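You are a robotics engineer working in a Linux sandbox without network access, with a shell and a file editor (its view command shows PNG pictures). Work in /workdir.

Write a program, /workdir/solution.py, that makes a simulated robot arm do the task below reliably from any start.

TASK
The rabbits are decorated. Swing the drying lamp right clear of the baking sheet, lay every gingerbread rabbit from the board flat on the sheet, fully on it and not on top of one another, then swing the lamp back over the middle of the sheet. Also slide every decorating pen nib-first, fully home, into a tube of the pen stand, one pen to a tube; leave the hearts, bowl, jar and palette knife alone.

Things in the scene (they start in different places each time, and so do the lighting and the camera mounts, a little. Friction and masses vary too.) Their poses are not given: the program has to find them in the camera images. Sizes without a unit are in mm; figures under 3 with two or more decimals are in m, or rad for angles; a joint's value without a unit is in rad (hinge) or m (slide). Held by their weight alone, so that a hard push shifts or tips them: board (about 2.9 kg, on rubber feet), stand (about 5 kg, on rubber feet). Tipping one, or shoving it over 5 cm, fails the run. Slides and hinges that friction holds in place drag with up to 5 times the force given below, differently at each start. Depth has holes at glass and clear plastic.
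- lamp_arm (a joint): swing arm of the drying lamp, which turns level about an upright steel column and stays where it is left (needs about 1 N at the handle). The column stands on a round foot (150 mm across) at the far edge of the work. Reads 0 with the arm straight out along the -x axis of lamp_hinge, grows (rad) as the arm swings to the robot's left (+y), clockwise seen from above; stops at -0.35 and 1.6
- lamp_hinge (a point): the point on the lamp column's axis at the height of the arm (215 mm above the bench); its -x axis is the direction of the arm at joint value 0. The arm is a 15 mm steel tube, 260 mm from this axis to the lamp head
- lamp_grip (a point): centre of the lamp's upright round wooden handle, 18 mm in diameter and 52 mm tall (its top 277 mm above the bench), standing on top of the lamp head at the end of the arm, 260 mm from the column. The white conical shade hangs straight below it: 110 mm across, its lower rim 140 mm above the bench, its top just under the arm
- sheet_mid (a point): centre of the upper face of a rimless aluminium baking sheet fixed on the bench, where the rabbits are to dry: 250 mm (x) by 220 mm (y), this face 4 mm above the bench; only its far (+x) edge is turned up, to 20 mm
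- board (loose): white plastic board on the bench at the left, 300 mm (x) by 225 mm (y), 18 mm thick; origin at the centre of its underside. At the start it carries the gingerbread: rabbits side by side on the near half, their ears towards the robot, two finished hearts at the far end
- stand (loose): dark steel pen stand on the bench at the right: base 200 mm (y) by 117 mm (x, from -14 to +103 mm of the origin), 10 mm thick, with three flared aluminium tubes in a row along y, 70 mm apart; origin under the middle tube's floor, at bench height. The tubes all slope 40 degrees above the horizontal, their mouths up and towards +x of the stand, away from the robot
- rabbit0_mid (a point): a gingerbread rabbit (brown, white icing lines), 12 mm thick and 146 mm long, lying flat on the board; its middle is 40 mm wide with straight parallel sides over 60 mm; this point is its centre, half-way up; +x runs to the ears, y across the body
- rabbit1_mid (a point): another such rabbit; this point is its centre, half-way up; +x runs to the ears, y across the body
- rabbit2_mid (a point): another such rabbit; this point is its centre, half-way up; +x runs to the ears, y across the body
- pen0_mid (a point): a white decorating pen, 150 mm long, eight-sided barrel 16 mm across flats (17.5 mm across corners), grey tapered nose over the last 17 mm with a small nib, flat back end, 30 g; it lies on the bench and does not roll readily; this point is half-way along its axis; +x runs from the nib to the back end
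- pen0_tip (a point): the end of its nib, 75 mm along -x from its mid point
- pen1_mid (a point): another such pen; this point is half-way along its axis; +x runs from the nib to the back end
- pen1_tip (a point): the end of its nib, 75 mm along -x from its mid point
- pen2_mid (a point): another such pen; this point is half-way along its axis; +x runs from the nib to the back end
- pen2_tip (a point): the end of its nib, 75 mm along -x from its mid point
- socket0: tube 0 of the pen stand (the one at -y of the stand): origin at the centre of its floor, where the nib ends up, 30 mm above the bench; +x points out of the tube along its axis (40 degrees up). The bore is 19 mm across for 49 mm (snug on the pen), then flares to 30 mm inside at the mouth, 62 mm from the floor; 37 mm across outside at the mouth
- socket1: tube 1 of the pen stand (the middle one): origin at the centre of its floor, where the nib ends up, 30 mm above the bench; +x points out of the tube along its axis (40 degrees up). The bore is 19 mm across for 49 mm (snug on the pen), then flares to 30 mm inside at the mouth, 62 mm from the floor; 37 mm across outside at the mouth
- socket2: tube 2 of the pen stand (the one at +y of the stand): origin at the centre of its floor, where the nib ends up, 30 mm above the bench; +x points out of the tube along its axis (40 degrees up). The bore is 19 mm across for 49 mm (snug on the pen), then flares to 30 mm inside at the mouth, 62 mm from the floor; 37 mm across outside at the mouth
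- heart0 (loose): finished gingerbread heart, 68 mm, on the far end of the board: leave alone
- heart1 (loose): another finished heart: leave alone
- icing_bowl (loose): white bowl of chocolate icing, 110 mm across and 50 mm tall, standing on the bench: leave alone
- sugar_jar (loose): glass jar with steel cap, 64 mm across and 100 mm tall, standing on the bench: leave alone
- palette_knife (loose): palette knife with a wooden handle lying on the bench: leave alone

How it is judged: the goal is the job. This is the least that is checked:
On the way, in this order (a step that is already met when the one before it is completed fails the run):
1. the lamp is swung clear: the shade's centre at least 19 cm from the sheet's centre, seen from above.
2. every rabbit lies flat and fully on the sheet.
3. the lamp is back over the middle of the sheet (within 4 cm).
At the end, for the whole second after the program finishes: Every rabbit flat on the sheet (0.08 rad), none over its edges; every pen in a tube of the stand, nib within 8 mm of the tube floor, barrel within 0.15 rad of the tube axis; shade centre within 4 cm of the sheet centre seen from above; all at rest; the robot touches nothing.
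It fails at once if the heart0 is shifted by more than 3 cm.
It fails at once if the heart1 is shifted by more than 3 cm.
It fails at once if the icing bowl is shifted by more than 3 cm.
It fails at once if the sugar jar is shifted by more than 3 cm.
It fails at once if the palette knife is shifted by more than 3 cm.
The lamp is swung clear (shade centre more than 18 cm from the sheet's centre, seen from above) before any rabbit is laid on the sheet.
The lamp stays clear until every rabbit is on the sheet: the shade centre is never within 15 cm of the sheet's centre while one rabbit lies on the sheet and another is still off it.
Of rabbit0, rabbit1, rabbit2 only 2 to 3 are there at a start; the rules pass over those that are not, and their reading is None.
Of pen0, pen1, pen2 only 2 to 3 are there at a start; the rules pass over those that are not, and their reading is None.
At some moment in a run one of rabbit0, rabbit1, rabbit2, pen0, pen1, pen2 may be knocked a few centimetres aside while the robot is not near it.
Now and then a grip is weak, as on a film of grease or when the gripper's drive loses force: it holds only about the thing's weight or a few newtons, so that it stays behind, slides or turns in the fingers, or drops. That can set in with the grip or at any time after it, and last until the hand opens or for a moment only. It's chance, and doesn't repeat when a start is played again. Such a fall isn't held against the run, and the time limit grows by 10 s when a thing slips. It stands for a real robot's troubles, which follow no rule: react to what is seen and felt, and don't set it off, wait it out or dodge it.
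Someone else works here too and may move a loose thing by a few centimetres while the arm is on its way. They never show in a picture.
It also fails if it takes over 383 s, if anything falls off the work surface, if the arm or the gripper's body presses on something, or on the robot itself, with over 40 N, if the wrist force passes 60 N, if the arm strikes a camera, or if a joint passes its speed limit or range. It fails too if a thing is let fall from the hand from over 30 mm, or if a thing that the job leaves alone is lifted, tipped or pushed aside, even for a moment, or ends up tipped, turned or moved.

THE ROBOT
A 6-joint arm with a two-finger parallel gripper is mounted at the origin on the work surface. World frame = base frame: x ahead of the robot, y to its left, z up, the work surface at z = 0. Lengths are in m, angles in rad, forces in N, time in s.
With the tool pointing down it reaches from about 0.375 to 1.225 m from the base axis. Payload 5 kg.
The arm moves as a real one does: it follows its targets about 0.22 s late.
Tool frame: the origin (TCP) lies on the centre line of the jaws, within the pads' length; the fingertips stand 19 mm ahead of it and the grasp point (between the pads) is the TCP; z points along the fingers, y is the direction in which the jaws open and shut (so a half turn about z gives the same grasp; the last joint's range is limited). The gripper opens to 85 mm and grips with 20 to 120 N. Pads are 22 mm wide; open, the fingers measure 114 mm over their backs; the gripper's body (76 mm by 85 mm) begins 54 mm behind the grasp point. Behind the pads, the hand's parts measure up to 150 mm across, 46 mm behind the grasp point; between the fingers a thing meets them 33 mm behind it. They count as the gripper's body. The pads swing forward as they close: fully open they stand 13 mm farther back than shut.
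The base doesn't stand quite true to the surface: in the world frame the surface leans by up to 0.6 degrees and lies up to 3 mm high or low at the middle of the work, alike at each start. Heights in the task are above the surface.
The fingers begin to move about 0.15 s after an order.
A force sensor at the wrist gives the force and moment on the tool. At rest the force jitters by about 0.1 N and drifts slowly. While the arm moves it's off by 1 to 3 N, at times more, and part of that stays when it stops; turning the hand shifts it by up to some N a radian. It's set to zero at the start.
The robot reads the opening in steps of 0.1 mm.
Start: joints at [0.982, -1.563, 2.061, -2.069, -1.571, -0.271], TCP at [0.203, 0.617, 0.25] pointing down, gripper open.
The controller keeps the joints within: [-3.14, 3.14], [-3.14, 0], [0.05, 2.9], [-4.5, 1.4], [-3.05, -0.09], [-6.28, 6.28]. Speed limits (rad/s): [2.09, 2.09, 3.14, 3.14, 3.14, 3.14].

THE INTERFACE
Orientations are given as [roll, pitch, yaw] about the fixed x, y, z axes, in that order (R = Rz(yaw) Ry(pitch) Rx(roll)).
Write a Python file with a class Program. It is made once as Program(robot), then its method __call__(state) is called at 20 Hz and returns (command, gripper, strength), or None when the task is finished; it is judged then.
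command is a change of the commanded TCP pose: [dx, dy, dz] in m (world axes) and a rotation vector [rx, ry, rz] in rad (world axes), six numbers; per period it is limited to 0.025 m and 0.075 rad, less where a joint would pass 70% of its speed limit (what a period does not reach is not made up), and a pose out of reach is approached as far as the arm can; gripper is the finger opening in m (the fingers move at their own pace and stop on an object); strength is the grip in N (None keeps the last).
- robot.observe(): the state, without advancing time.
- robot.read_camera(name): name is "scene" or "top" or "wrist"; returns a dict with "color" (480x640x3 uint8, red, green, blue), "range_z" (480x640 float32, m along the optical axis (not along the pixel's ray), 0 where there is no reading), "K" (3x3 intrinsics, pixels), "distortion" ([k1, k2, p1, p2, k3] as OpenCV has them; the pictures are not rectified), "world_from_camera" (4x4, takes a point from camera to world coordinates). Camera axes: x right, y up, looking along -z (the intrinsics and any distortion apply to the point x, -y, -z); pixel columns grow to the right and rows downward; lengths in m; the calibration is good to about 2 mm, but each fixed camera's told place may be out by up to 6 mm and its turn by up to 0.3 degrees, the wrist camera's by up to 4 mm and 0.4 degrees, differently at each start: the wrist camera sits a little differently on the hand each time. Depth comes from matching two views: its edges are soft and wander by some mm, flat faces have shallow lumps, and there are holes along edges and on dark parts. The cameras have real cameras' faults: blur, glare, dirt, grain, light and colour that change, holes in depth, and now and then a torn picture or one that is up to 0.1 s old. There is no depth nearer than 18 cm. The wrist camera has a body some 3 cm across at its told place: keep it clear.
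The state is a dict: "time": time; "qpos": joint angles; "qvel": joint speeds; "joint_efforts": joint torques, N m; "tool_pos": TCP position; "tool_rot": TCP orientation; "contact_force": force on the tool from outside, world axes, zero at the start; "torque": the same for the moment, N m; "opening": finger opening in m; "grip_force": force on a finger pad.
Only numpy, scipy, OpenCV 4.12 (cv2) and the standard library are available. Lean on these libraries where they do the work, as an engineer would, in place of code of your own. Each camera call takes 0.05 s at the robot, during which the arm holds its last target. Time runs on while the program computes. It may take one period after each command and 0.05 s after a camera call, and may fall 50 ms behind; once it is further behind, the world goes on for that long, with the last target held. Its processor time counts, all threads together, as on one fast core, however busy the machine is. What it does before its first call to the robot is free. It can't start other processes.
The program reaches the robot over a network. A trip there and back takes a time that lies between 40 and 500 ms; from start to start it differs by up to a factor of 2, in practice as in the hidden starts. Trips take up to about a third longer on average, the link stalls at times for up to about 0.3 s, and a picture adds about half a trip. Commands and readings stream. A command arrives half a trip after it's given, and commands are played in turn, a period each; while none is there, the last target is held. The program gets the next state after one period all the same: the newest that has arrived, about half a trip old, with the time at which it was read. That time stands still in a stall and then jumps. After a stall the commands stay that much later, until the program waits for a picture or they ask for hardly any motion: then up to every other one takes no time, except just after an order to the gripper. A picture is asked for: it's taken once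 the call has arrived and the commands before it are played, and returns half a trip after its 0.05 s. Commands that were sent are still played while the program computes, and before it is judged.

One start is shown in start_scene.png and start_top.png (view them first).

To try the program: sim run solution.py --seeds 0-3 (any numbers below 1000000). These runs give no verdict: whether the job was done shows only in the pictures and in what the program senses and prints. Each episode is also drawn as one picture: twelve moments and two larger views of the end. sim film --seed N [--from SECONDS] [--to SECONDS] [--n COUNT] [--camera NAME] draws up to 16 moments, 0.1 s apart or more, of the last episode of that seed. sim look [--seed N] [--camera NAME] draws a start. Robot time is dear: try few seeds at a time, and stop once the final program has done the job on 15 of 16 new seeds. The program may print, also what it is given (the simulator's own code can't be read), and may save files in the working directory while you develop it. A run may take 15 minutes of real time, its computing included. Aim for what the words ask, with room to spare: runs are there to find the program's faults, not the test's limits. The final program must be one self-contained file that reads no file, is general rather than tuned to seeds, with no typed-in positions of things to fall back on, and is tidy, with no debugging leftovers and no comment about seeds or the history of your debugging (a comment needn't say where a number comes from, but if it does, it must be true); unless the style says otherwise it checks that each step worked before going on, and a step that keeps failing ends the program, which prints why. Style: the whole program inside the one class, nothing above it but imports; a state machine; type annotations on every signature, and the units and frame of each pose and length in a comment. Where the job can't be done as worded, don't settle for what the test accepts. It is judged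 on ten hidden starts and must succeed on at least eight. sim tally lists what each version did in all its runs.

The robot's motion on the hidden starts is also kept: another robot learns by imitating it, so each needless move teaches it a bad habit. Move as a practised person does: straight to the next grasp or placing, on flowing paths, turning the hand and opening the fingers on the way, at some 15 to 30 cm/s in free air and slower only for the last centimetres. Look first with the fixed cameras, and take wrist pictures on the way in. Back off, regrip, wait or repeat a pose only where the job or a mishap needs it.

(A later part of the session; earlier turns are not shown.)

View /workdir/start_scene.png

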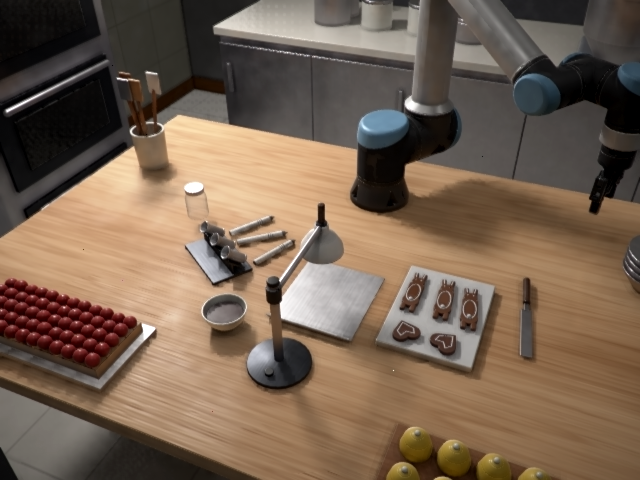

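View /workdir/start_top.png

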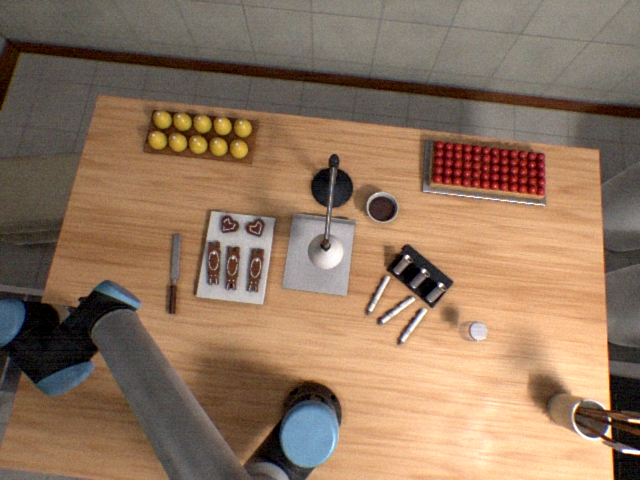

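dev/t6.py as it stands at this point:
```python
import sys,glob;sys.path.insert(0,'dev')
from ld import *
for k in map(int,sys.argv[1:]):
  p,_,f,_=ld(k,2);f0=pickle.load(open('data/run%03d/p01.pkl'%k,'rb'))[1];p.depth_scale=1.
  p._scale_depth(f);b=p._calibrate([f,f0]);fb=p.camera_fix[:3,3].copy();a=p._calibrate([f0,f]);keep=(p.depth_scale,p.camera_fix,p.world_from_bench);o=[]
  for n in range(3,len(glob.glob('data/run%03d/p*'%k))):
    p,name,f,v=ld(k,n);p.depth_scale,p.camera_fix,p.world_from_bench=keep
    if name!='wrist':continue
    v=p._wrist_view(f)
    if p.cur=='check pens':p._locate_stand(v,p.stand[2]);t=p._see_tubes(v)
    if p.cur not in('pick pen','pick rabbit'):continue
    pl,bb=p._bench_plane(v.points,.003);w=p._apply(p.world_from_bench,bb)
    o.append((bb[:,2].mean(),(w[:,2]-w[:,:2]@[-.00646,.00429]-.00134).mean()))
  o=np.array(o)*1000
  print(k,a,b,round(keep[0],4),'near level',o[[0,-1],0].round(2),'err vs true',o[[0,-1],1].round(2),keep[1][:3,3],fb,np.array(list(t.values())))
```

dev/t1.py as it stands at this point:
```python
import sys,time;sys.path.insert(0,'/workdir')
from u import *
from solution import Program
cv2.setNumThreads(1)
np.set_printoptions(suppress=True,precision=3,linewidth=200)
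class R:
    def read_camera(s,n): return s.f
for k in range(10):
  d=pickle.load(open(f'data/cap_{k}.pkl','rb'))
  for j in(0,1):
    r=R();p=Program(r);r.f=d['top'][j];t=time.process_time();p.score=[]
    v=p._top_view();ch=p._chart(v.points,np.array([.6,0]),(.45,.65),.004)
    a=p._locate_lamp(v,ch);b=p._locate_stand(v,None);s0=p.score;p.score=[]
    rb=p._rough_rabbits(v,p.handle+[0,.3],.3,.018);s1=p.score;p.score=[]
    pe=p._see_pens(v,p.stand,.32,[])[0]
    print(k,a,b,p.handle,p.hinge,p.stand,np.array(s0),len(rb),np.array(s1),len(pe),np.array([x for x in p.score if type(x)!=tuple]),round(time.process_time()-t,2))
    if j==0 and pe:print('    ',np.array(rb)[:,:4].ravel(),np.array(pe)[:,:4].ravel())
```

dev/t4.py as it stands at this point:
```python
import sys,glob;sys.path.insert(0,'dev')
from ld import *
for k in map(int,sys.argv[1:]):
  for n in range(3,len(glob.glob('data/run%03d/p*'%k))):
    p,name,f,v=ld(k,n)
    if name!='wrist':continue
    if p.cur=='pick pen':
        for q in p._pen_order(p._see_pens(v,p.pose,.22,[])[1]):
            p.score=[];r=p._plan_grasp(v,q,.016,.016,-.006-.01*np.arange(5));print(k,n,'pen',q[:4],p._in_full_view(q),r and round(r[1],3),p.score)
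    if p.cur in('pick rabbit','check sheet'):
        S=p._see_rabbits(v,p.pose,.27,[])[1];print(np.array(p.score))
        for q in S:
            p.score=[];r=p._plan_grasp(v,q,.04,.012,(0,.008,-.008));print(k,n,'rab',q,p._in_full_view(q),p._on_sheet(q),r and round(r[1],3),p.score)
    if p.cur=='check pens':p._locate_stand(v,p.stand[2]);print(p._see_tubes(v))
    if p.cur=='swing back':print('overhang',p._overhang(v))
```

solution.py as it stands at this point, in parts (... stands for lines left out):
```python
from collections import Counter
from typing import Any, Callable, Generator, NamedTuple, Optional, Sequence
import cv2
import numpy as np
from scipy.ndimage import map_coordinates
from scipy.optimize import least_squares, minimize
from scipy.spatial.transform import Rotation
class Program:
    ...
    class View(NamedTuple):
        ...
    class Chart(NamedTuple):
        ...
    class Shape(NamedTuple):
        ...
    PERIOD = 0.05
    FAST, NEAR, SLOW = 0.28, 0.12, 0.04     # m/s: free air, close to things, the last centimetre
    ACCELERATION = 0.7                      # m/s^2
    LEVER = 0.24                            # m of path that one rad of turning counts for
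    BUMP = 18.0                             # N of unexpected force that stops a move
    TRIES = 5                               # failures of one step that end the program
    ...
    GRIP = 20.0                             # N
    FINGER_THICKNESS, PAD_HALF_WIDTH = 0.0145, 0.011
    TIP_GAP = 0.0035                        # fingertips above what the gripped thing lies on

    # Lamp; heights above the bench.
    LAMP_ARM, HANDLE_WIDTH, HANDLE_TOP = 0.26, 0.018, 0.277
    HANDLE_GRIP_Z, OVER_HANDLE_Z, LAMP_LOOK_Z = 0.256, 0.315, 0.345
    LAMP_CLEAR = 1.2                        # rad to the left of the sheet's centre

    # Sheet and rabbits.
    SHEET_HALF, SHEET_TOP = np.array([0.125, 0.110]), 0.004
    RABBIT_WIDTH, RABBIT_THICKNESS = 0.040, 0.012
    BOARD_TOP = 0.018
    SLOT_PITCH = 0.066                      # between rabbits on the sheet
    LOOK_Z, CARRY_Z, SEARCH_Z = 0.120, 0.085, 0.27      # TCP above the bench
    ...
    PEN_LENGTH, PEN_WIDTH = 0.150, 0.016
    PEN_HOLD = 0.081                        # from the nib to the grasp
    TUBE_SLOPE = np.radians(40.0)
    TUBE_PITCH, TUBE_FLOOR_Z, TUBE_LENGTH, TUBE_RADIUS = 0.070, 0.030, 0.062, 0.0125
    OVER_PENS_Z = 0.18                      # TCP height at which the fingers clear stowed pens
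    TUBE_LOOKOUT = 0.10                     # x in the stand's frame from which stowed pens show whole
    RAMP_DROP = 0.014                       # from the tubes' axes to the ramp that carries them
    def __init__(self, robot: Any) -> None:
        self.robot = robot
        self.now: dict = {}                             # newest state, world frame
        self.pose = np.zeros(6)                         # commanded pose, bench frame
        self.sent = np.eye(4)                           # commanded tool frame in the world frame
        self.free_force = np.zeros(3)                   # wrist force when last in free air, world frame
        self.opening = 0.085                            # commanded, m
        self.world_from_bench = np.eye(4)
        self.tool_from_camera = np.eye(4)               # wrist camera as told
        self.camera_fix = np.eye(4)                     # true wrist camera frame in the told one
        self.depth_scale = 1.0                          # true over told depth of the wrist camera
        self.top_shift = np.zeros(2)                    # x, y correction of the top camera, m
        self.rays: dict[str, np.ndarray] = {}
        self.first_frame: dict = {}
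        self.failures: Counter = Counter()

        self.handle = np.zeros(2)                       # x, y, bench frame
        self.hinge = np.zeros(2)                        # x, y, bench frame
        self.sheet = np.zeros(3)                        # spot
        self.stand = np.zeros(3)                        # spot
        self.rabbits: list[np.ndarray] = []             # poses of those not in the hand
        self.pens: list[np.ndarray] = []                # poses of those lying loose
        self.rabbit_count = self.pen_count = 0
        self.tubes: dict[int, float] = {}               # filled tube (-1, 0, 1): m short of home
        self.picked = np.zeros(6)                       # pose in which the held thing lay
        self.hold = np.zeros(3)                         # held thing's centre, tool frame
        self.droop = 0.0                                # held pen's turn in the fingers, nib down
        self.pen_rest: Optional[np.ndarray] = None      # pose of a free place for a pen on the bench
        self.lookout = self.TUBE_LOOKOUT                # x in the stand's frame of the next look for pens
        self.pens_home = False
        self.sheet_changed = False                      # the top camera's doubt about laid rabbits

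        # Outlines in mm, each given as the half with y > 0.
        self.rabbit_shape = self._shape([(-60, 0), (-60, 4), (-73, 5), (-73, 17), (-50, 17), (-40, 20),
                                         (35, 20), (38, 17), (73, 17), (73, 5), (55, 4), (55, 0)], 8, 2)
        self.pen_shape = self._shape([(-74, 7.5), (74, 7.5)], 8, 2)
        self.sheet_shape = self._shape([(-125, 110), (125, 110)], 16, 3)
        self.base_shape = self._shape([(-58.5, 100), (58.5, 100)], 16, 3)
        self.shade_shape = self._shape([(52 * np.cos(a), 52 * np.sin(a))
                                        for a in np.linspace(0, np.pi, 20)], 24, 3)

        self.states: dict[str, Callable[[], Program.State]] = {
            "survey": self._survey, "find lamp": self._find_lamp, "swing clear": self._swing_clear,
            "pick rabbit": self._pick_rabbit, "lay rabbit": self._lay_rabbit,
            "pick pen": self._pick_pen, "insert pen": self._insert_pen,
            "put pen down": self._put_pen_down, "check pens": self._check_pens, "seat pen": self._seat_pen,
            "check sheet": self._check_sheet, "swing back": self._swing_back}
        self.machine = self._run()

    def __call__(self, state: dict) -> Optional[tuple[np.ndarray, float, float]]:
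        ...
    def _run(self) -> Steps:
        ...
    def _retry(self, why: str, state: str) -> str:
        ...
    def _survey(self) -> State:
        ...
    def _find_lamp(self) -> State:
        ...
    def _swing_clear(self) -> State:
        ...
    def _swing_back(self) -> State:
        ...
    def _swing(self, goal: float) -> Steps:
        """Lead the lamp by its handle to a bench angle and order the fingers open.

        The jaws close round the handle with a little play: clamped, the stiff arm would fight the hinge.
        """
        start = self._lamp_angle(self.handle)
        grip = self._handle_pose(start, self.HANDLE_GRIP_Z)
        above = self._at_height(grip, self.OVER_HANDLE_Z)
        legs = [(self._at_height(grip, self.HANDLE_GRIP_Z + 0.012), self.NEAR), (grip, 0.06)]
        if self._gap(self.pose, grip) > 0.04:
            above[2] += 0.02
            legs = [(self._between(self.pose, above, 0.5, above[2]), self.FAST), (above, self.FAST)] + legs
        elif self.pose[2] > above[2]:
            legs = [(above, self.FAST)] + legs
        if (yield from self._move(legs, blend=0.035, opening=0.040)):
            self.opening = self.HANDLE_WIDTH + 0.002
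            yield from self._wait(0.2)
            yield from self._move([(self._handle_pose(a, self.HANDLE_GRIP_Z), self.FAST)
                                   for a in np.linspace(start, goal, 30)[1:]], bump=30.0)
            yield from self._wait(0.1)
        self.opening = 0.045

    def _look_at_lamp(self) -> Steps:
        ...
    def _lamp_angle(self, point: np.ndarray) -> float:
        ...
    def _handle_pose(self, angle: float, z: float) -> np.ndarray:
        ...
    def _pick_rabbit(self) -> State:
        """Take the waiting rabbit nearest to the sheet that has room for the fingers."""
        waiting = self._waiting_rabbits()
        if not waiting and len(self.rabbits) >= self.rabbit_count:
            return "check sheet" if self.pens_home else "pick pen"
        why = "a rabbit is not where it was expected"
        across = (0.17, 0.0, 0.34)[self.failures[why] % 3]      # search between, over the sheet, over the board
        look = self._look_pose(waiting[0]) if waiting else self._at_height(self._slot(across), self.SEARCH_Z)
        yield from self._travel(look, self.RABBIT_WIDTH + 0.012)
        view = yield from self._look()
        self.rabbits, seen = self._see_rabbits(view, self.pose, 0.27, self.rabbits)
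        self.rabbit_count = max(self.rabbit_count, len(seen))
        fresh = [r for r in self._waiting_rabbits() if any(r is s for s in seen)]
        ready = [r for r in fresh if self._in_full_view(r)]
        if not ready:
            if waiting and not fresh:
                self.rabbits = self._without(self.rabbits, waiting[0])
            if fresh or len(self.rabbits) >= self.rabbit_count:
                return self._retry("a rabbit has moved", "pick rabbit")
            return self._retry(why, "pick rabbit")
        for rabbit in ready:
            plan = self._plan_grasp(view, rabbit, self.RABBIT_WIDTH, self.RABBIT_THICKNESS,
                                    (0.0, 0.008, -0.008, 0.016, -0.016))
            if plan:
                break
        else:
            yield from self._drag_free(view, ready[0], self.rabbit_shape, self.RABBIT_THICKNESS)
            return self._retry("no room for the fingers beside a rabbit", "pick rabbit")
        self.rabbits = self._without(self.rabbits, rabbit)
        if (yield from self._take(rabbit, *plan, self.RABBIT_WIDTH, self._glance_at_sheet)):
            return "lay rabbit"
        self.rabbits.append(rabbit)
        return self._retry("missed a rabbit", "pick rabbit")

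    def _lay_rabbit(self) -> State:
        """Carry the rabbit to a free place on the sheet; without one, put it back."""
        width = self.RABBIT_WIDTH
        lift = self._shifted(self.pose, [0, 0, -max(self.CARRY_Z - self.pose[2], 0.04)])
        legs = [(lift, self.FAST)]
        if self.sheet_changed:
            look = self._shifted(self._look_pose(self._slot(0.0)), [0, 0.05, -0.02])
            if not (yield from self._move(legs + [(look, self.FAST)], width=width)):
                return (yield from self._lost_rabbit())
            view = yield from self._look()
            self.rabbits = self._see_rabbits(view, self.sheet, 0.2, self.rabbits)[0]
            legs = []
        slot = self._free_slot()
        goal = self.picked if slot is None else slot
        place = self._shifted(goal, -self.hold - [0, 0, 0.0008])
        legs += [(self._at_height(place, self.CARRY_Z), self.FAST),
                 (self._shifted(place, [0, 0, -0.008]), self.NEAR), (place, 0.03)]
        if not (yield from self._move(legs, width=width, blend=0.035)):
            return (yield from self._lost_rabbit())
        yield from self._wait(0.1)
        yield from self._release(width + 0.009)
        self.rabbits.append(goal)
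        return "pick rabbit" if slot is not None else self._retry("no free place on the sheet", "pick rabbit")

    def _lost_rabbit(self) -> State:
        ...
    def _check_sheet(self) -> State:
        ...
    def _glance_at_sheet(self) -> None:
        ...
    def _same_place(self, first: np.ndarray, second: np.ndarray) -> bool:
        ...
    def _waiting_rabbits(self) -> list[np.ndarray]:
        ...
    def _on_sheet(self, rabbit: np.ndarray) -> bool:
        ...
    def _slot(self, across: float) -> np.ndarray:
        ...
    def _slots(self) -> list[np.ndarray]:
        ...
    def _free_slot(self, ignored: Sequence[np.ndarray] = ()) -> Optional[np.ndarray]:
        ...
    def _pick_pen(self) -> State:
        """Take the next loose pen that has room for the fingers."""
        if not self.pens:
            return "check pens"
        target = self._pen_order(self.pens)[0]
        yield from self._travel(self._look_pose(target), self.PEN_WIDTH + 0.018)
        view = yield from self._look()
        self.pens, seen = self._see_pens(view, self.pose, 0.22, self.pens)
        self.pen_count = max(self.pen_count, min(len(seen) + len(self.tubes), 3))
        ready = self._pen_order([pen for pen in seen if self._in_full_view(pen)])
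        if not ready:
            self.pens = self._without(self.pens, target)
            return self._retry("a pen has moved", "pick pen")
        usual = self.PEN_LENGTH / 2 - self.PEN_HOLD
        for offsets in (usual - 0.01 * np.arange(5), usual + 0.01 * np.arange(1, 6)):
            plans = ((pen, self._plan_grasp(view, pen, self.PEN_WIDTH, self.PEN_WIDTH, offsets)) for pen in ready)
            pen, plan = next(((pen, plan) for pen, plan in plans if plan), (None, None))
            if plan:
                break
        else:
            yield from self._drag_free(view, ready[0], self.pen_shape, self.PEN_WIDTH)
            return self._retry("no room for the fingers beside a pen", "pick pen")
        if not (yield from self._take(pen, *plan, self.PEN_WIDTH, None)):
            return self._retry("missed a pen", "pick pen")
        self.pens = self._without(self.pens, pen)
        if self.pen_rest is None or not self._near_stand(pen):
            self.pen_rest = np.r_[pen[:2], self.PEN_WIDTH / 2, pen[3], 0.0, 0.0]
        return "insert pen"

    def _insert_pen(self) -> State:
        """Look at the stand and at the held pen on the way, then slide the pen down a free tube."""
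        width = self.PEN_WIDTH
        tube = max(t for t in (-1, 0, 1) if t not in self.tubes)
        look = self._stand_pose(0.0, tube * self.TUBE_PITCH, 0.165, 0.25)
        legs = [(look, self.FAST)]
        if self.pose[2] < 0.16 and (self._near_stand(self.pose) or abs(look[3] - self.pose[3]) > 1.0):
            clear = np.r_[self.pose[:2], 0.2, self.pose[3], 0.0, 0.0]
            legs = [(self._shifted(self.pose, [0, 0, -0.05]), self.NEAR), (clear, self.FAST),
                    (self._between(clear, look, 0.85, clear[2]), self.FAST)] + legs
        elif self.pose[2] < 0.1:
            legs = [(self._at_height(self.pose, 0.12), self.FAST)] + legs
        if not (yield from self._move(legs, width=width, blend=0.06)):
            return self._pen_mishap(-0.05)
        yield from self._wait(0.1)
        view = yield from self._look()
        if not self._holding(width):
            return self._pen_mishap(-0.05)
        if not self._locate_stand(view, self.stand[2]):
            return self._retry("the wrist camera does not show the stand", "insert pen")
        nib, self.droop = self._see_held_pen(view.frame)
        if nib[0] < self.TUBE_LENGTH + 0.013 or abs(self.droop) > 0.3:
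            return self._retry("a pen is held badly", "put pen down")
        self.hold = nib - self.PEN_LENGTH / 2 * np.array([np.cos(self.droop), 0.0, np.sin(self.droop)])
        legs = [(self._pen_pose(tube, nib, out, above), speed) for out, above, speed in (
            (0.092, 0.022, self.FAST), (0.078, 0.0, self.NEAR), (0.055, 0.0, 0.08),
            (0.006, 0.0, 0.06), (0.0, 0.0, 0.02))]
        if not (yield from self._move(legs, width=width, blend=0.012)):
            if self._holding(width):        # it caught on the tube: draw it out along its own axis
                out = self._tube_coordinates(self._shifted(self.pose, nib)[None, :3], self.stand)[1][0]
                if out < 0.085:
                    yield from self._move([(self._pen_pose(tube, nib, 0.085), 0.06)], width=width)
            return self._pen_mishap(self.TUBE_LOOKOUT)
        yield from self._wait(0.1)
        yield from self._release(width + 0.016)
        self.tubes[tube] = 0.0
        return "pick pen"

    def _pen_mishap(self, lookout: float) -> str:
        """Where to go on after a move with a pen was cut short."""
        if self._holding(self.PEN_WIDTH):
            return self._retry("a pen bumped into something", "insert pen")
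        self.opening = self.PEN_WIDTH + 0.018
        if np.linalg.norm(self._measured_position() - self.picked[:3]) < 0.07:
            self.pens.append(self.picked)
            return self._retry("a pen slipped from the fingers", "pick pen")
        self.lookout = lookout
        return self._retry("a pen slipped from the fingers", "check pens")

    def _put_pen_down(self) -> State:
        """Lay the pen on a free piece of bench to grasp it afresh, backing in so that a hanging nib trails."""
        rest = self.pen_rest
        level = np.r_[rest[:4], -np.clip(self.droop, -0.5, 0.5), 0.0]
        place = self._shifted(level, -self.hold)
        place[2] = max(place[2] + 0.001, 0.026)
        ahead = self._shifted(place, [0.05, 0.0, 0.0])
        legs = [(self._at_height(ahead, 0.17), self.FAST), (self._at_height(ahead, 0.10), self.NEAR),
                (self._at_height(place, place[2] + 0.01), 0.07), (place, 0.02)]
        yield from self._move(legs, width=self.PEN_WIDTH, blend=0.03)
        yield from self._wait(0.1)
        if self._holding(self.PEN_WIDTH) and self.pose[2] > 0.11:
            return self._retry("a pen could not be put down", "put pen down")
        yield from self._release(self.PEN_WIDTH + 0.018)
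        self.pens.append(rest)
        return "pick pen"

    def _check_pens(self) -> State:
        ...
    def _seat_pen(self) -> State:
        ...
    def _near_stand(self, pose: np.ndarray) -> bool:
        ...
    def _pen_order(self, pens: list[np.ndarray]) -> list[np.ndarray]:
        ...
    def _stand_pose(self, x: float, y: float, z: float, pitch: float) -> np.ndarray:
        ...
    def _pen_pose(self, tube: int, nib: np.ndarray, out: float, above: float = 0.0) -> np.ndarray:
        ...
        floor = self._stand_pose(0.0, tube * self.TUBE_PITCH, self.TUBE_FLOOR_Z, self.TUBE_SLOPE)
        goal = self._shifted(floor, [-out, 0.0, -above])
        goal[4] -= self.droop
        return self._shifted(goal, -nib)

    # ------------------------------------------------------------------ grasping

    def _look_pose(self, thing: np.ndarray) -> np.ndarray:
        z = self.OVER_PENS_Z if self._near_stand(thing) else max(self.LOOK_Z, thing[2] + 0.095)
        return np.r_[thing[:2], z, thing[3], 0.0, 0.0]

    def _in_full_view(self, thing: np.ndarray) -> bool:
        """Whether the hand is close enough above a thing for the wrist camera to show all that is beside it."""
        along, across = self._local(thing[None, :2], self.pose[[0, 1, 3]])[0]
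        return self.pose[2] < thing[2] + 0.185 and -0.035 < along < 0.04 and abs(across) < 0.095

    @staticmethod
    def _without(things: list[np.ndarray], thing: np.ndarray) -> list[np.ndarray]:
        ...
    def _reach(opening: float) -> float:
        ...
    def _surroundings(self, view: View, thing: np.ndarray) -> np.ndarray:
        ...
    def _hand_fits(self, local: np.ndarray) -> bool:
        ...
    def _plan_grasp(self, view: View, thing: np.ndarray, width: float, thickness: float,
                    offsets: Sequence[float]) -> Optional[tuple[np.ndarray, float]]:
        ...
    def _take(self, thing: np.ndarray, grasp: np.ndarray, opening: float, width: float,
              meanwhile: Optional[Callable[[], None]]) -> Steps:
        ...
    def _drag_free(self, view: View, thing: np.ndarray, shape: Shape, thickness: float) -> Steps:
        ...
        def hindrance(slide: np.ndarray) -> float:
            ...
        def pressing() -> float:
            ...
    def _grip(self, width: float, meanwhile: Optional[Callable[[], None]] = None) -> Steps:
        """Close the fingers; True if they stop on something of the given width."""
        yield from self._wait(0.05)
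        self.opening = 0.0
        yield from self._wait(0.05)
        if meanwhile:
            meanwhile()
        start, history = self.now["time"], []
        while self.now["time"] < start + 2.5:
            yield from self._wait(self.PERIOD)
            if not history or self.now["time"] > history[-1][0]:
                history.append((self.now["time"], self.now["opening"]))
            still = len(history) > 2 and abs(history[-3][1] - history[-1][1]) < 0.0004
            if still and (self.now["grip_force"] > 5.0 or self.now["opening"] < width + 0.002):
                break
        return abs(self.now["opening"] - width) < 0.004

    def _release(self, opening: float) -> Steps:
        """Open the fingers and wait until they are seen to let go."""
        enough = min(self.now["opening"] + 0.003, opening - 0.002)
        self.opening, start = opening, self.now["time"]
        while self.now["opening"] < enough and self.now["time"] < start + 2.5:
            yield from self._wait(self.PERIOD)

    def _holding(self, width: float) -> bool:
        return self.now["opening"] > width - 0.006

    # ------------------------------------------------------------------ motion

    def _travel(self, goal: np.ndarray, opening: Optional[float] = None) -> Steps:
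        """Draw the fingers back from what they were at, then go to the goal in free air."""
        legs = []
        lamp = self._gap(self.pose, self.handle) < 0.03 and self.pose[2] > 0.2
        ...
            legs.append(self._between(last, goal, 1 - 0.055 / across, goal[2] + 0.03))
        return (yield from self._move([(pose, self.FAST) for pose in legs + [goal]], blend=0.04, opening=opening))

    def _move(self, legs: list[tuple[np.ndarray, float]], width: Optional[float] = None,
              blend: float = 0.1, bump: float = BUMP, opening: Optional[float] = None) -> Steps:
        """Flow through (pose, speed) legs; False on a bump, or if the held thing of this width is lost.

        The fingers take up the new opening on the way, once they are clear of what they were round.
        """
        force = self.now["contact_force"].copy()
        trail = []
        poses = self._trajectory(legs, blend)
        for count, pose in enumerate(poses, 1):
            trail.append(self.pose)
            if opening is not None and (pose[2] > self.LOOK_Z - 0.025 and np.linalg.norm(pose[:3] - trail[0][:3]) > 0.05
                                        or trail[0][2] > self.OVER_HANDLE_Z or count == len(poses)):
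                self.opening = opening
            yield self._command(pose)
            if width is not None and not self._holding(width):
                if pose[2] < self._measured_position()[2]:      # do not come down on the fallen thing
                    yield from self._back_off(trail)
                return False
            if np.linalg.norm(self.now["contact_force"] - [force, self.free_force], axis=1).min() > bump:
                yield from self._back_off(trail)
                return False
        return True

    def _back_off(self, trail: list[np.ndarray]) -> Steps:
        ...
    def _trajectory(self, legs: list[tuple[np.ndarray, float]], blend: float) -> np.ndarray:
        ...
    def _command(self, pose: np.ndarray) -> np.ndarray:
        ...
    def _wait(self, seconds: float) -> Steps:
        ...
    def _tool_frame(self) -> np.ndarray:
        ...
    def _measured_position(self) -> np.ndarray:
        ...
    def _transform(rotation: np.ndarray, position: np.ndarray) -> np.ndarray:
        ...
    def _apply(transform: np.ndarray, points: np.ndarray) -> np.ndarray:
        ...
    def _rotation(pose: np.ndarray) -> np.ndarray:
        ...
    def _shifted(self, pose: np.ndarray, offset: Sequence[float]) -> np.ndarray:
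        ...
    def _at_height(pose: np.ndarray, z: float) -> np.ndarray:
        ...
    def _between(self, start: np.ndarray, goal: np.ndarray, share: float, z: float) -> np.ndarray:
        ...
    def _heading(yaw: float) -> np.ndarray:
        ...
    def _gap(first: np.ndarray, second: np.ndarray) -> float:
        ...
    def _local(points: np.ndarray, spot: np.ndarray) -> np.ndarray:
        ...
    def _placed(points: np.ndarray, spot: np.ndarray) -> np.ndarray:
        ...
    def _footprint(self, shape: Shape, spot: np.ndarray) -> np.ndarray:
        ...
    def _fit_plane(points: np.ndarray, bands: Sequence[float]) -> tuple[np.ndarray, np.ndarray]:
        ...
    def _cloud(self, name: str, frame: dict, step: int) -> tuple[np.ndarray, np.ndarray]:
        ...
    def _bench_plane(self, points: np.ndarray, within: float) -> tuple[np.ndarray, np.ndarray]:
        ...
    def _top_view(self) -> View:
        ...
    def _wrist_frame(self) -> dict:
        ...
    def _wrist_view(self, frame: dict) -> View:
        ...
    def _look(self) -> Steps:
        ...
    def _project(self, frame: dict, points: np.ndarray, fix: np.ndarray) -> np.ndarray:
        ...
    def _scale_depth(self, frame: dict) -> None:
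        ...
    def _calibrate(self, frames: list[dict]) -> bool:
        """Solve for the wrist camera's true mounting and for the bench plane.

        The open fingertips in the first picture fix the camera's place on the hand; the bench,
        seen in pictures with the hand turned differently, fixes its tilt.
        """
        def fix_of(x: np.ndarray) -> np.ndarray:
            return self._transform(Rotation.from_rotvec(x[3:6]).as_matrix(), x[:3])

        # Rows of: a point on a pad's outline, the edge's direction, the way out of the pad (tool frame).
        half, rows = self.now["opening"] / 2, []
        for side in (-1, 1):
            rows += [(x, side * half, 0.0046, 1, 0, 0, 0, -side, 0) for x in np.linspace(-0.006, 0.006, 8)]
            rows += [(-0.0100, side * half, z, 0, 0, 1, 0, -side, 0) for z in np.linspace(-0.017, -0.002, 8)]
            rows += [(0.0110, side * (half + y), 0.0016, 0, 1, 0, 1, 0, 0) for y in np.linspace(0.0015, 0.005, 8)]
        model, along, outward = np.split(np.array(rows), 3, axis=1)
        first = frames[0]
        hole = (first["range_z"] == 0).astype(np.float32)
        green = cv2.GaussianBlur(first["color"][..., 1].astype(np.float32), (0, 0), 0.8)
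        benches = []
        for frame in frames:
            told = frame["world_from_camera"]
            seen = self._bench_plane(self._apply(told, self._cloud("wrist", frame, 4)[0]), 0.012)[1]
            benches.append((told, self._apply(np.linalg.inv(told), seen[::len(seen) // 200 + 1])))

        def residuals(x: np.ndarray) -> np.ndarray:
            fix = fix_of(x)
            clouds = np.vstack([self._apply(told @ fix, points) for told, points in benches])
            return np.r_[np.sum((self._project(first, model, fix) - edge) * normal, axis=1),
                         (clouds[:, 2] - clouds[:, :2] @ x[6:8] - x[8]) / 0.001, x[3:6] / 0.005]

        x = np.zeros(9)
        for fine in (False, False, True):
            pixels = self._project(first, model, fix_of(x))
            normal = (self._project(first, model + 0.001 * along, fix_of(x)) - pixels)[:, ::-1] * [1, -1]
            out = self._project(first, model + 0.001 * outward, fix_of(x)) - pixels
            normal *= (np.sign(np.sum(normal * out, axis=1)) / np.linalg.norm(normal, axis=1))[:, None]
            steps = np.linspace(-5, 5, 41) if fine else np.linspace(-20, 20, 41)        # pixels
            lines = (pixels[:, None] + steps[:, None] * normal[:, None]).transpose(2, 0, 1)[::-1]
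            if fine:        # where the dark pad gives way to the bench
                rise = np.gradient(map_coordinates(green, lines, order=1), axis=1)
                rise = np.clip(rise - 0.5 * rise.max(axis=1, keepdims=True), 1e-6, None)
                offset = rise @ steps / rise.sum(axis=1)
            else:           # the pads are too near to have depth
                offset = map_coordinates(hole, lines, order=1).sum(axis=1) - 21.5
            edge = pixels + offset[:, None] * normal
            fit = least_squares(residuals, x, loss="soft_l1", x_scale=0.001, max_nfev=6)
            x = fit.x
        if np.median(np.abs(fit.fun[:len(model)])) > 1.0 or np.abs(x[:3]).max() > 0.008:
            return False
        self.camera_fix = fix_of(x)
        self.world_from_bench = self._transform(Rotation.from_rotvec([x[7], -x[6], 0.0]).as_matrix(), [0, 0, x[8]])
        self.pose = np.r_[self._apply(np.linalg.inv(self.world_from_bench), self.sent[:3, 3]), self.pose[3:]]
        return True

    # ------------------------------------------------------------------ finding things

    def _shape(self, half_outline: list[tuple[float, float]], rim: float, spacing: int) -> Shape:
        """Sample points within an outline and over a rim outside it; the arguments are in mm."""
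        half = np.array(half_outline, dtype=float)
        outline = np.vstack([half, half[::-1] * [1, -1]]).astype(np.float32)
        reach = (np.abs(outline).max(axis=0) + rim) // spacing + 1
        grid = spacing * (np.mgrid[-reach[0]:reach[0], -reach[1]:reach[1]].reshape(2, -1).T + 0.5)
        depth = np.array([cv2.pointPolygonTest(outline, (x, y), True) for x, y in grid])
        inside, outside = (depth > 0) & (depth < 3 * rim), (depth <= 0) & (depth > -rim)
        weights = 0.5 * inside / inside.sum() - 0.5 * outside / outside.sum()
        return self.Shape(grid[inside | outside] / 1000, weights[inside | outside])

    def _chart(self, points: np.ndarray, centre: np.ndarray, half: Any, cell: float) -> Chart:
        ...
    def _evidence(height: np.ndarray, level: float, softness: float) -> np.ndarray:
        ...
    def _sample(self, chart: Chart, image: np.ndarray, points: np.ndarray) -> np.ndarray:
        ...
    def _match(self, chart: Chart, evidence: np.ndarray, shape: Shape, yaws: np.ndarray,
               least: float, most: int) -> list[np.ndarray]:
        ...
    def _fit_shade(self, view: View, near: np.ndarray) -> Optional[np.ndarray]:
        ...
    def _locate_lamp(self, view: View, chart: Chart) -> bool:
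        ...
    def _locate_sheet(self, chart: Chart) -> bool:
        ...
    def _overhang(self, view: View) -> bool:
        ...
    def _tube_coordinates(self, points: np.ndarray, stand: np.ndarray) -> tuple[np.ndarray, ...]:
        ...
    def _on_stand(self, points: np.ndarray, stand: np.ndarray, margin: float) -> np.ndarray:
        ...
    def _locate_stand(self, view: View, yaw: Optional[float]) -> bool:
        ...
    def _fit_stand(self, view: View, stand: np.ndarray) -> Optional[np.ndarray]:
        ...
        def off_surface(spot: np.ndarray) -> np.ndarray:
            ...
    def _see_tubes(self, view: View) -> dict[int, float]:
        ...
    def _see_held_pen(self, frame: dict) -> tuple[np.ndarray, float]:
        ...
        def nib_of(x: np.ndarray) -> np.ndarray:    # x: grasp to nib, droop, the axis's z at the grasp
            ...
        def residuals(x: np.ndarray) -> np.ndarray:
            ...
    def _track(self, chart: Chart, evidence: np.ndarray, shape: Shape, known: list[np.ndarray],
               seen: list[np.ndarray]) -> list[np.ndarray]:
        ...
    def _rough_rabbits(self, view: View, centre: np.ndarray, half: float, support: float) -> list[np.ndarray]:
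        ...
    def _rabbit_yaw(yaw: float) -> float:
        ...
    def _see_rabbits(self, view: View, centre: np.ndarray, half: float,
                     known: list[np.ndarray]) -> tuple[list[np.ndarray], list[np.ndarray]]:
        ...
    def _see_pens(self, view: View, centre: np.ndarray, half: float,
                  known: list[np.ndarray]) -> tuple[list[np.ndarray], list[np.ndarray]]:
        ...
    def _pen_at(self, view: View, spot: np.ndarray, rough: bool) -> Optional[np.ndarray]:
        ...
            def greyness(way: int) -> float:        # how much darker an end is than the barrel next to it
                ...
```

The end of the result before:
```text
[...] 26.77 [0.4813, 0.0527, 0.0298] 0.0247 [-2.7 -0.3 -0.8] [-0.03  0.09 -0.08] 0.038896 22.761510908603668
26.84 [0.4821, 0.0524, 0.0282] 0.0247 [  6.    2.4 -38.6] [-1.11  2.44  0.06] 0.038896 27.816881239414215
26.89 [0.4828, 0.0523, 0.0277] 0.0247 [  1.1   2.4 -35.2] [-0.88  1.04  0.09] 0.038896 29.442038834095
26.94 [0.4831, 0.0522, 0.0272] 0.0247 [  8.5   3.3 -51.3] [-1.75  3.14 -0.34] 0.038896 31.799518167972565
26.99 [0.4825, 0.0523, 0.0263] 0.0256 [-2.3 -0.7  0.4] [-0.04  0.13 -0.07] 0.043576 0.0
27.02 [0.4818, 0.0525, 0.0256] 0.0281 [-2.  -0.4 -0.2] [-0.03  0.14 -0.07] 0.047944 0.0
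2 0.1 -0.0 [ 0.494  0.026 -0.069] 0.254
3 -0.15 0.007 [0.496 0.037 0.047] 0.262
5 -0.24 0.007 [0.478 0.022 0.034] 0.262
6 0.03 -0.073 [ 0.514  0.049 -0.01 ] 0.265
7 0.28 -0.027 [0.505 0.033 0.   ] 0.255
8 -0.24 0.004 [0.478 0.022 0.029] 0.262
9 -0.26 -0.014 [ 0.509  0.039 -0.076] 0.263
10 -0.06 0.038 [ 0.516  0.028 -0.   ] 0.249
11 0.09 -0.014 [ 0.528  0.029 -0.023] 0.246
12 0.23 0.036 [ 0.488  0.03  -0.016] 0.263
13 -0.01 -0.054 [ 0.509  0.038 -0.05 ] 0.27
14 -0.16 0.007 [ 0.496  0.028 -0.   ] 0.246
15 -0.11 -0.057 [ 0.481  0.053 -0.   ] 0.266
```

```bash
cd /workdir; python3 - <<'E'
s=open('solution.py').read()
def rep(a,b,n=1):
    global s
    assert s.count(a)>=1,a
    s=s.replace(a,b)
def cut(a,b,new):
    global s
    i=s.index(a);j=s.index(b,i);s=s[:i]+new+s[j:]
rep("LAMP_CLEAR = 1.2 ","LAMP_CLEAR = 1.35")
rep("(55, 0)], 8, 2)","(55, 0)], 8, 2.3)");rep("(74, 7.5)], 8, 2)","(74, 7.5)], 8, 1.9)");rep("(125, 110)], 16, 3)","(125, 110)], 16, 3.4)")
rep("rim: float, spacing: int","rim: float, spacing: float")
rep("    TIP_GAP =","    MOST_SLIDE = 0.008                      # how far a thing can slide down the pads and still be held\n    TIP_GAP =")
rep("        self.droop = 0.0      ","        self.gripped = 0.0                              # opening when the fingers closed on it, m\n        self.slid = False                               # the grip has given since then\n        self.droop = 0.0      ")
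rep('''        return abs(self.now["opening"] - width) < 0.004
''','''        self.gripped, self.slid = self.now["opening"], False
        return abs(self.gripped - width) < 0.004
''')
rep('''    def _holding(self, width: float) -> bool:
''','''    def _holding(self, width: float) -> bool:
        """Whether the thing is still in the hand; notes too if the grip has given, which changes the opening."""
        self.slid |= abs(self.now["opening"] - self.gripped) > 0.00035
''')
rep('''bump: float = BUMP, opening: Optional[float] = None) -> Steps:''','''bump: float = BUMP, opening: Optional[float] = None,
              until: Callable[[np.ndarray], bool] = lambda pose: False) -> Steps:''')
rep('''once they are clear of what they were round.
''','''once they are clear of what they were round.
        The move ends early before a pose for which until is true.
''')
rep('''            trail.append(self.pose)
            if opening is not None and (pose[2] > self.LOOK_Z - 0.025 and np.linalg.norm(pose[:3] - trail[0][:3]) > 0.05
                                        or trail[0][2] > self.OVER_HANDLE_Z or count == len(poses)):
''','''            if until(pose):
                break
            trail.append(self.pose)
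            clear = pose[2] > self.LOOK_Z - 0.025 and np.linalg.norm(pose[:3] - trail[0][:3]) > 0.05
            if opening is not None and (clear or trail[0][2] > self.OVER_HANDLE_Z or count == len(poses)):
''')
rep('''        if not (yield from self._move(legs, width=width, blend=0.035)):
            return (yield from self._lost_rabbit())
        yield from self._wait(0.1)
''','''
        def low_enough(pose: np.ndarray) -> bool:       # one that slid down the pads must not be rammed into the sheet
            return self.slid and self._gap(pose, place) < 0.01 and pose[2] < place[2] + self.MOST_SLIDE - 0.002
        if not (yield from self._move(legs, width=width, blend=0.035, until=low_enough)):
            return (yield from self._lost_rabbit())
        yield from self._wait(0.25 if self.slid else 0.1)
''')
rep("(self._shifted(place, [0, 0, -0.008]), self.NEAR), (place, 0.03)]","(self._shifted(place, [0, 0, -0.010]), self.NEAR), (place, 0.03)]")
rep("if nib[0] < self.TUBE_LENGTH + 0.013 or abs(self.droop) > 0.3:","if self.slid or nib[0] < self.TUBE_LENGTH + 0.013 or abs(self.droop) > 0.3:")
cut('''        if not (yield from self._move(legs, width=width, blend=0.012)):''','''        yield from self._wait(0.1)
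        yield from self._release(width + 0.016)''','''
        def nib_out(pose: np.ndarray) -> float:
            return self._tube_coordinates(self._shifted(pose, nib)[None, :3], self.stand)[1][0]

        def slid_outside(pose: np.ndarray) -> bool:
            return self.slid and nib_out(pose) > self.TUBE_LENGTH
        arrived = yield from self._move(legs, width=width, blend=0.012, until=slid_outside)
        if not arrived or nib_out(self.pose) > 0.01:
            if self._holding(width) and -0.01 < self.pose[4] + self.droop - self.TUBE_SLOPE:
                yield from self._move([(self._pen_pose(tube, nib, 0.095), 0.06)], width=width)      # draw it out
            return self._pen_mishap(self.TUBE_LOOKOUT)
''')
rep('''"a pen bumped into something"''','''"a pen did not go in"''')
rep('''        place[2] = max(place[2] + 0.001, 0.026)''','''        place[2] = max(place[2], 0.023) + self.MOST_SLIDE''')
rep('''        legs = [(self._at_height(ahead, 0.17), self.FAST), (self._at_height(ahead, 0.10), self.NEAR),
                (self._at_height(place, place[2] + 0.01), 0.07), (place, 0.02)]
        yield from self._move(legs, width=self.PEN_WIDTH, blend=0.03)
        yield from self._wait(0.1)
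        if self._holding(self.PEN_WIDTH) and self.pose[2] > 0.11:
''','''        legs = [(self._at_height(ahead, 0.17), self.FAST), (self._at_height(ahead, 0.10), self.FAST),
                (self._at_height(place, place[2] + 0.01), self.NEAR), (place, 0.03)]
        yield from self._move(legs, width=self.PEN_WIDTH, blend=0.03)
        yield from self._wait(0.1)
        if not self._holding(self.PEN_WIDTH):
            return self._pen_mishap(-0.05)
        if self.pose[2] > 0.11:
''')
# a second, higher look above a thing that was not recognised
rep('''        look = self._look_pose(waiting[0]) if waiting else self._at_height(self._slot(across), self.SEARCH_Z)
        yield from self._travel(look, self.RABBIT_WIDTH + 0.012)
        view = yield from self._look()
        self.rabbits, seen = self._see_rabbits(view, self.pose, 0.27, self.rabbits)
        self.rabbit_count = max(self.rabbit_count, len(seen))
        fresh = [r for r in self._waiting_rabbits() if any(r is s for s in seen)]
''','''        looks = self._look_poses(waiting[0]) if waiting else [self._at_height(self._slot(across), self.SEARCH_Z)]
        for look in looks:
            yield from self._travel(look, self.RABBIT_WIDTH + 0.012)
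            view = yield from self._look()
            self.rabbits, seen = self._see_rabbits(view, self.pose, 0.27, self.rabbits)
            self.rabbit_count = max(self.rabbit_count, len(seen))
            fresh = [r for r in self._waiting_rabbits() if any(r is s for s in seen)]
            if fresh:
                break
''')
rep('''        yield from self._travel(self._look_pose(target), self.PEN_WIDTH + 0.018)
        view = yield from self._look()
        self.pens, seen = self._see_pens(view, self.pose, 0.22, self.pens)
''','''        for look in self._look_poses(target):
            yield from self._travel(look, self.PEN_WIDTH + 0.018)
            view = yield from self._look()
            self.pens, seen = self._see_pens(view, self.pose, 0.24, self.pens)
            if seen:
                break
''')
cut("    def _look_pose(","    def _in_full_view(",'''    def _look_poses(self, thing: np.ndarray) -> list[np.ndarray]:
        """Where to look for a thing from: close above its last known pose, and failing that from higher up."""
        z = self.OVER_PENS_Z if self._near_stand(thing) else max(self.LOOK_Z, thing[2] + 0.095)
        return [np.r_[thing[:2], height, thing[3], 0.0, 0.0] for height in (z, self.SEARCH_Z)]

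''')
rep("self._shifted(self._look_pose(self._slot(0.0)), [0, 0.05, -0.02])","self._shifted(self._look_poses(self._slot(0.0))[0], [0, 0.05, -0.02])")
rep('''        x = np.zeros(9)
        for fine in (False, False, True):
''','''        x = np.zeros(9)
        for fine in (False, False, True):
            rough = x
''')
rep('''        if np.median(np.abs(fit.fun[:len(model)])) > 1.0 or np.abs(x[:3]).max() > 0.008:''','''        print('cal', np.median(np.abs(fit.fun[:len(model)])).round(2), (x - rough)[:3].round(4))
        if np.median(np.abs(fit.fun[:len(model)])) > 1.0 or abs(x[0] - rough[0]) > 0.001 or np.abs(x[:3]).max() > 0.008:''')
open('solution.py','w').write(s)
E
python3 dev/t6.py 6 7 8 9 10 11 12 13 14 15 | cut -c1-150; python3 dev/t1.py | grep -E "True|False" | cut -c85-200;  python3 dev/t4.py 13 | head -20
```

```text
cal 0.14 [-0.0002 -0.0001 -0.0022]
cal 0.1 [-0.0002 -0.0003 -0.0017]
6 True True 0.9944 near level [-0.03  0.26] err vs true [0.19 0.08] [ 0.0001 -0.0018  0.0026] [ 0.0002 -0.0016  0.0032] [0.0003 0.0005 0.0005]
cal 0.13 [-0.0003  0.0001 -0.0029]
cal 0.11 [-0.0006  0.0001 -0.0022]
7 True True 1.0009 near level [-0.05  0.1 ] err vs true [-0.01  0.01] [-0.0011  0.0008 -0.0028] [-0.001   0.0008 -0.0022] [0.0009 0.0007]
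cal 0.2 [-0.0006  0.0001 -0.0024]
cal 0.23 [-0.0004  0.0003 -0.0018]
8 True True 1.0007 near level [-0.07 -0.12] err vs true [-0.09 -0.1 ] [-0.0001  0.     -0.0019] [-0.0002  0.0002 -0.001 ] [0.0006 0.0001 0.0005]
cal 0.86 [-0.0002  0.0008 -0.0022]
cal 0.08 [-0.0001  0.0001 -0.0017]
9 True True 0.9988 near level [-0.06  0.46] err vs true [-0.19 -0.15] [-0.0009 -0.0029  0.0007] [-0.0008 -0.0023  0.0011] [0.0008 0.0008 0.0007]
cal 0.25 [-0.0003  0.0001 -0.0023]
cal 0.09 [-0.0004 -0.0003 -0.0021]
10 True True 0.9992 near level [-0.28 -0.01] err vs true [-0.   -0.01] [ 0.0019 -0.     -0.0009] [ 0.0023  0.     -0.0005] [0.0001 0.0007]
cal 0.17 [-0.0013  0.0001 -0.0016]
cal 0.11 [ 0.     -0.0007 -0.0025]
11 True False 1.0005 near level [0.02 0.27] err vs true [-0.15 -0.04] [-0.0011  0.001  -0.0011] [0. 0. 0.] [0.     0.0006 0.0009]
cal 0.15 [-0.0005 -0.0001 -0.0027]
cal 0.15 [-0.      0.0002 -0.0011]
12 True True 0.9998 near level [-0.15  0.05] err vs true [0.14 0.22] [ 0.0018  0.0011 -0.0004] [0.0019 0.0012 0.0003] [0.0001 0.0004 0.0002]
cal 0.22 [-0.0006  0.0001 -0.0029]
cal 0.12 [-0.0007  0.0001 -0.002 ]
13 True True 0.9978 near level [0.09 0.31] err vs true [-0.45 -0.41] [0.0024 0.0017 0.0022] [0.0027 0.0017 0.0027] [0.0003 0.001  0.0008]
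cal 0.28 [-0.0004 -0.0001 -0.0033]
cal 0.08 [-0.0005 -0.0001 -0.0023]
14 True True 0.9965 near level [-0.12  0.24] err vs true [-0.11 -0.08] [-0.0002  0.0026  0.002 ] [-0.0002  0.003   0.0032] [-0.0001  0.0004  0.0001]
cal 0.36 [-0.0004  0.0004 -0.0024]
cal 0.13 [-0.0004  0.0001 -0.0018]
15 True True 1.0024 near level [-0.18 -0.09] err vs true [ 0.02 -0.04] [ 0.     -0.0005 -0.0027] [ 0.0002 -0.0002 -0.0018] [-0.0001 -0.     -0.0002]
0.96] 3 [0.72 0.69 0.66] 2 [0.62 0.61 0.42] 0.61
0.97] 3 [0.75 0.67 0.7 ] 2 [0.66 0.63 0.46] 0.63
0.98] 3 [0.71 0.62 0.71] 3 [0.68 0.66 0.65] 0.62
0.98] 3 [0.67 0.67 0.67] 3 [0.66 0.64 0.62] 0.61
0.96] 3 [0.69 0.68 0.64] 2 [0.7  0.71 0.49] 0.6
0.97] 3 [0.67 0.65 0.65] 2 [0.67 0.67 0.51] 0.62
8 0.98] 3 [0.7  0.73 0.73] 3 [0.68 0.68 0.64] 0.64
7 0.97] 3 [0.7  0.73 0.66] 3 [0.67 0.73 0.6 ] 0.62
0.97] 2 [0.7  0.71 0.41] 3 [0.71 0.69 0.61] 0.62
0.96] 2 [0.72 0.64 0.39] 3 [0.69 0.66 0.65] 0.64
7 0.97] 3 [0.66 0.64 0.69] 3 [0.71 0.68 0.58] 0.63
7 0.96] 3 [0.66 0.66 0.7 ] 3 [0.72 0.67 0.61] 0.62
0.97] 2 [0.68 0.64 0.43] 2 [0.66 0.6  0.43] 0.6
0.97] 2 [0.66 0.65 0.4 ] 2 [0.66 0.69 0.48 0.49] 0.62
0.96] 3 [0.69 0.68 0.7 ] 2 [0.7  0.66] 0.59
0.98] 3 [0.72 0.66 0.61] 2 [0.64 0.63] 0.58
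0.97] 3 [0.68 0.69 0.68] 3 [0.69 0.62 0.64 0.46] 0.62
0.96] 3 [0.69 0.65 0.55] 3 [0.64 0.66 0.59 0.43] 0.63
0.97] 3 [0.72 0.69 0.67] 3 [0.68 0.69 0.65 0.47] 0.61
8] 3 [0.71 0.71 0.67] 3 [0.67 0.65 0.67 0.45] 0.63
[0.85 0.84 0.81]
13 4 rab [0.5092 0.3995 0.0247 3.0149 0.     0.    ] False False 0.052 [0]
13 4 rab [ 0.5083  0.2633  0.0246  3.1497  0.     -0.    ] True False 0.052 [6]
13 4 rab [ 0.5055  0.3276  0.0247  3.0599  0.     -0.    ] True False 0.052 [2]
[0.87 0.83]
13 5 rab [ 0.5093  0.3989  0.0248  3.0157 -0.      0.    ] True False 0.052 [1]
13 5 rab [0.506  0.3262 0.0247 3.0385 0.     0.    ] True False 0.052 [2]
[0.84]
13 8 rab [ 0.5087  0.3979  0.0247  3.0079 -0.     -0.    ] True False 0.052 [1]
13 10 pen [ 0.3855 -0.2064  0.0082  2.7587] True 0.034 [9]
13 10 pen [ 0.3479 -0.266   0.0082  2.4126] True 0.034 [4]
13 12 pen [ 0.3487 -0.2658  0.0082  2.4141] True 0.034 [6]
13 12 pen [ 0.3166 -0.3292  0.0082  2.5301] True 0.034 [7]
13 14 pen [ 0.3171 -0.3283  0.0083  2.5382] True 0.034 [1]
{-1: 0.0003164321609858134, 0: 0.0010021801888182857, 1: 0.0007998166240627824}
overhang False
```

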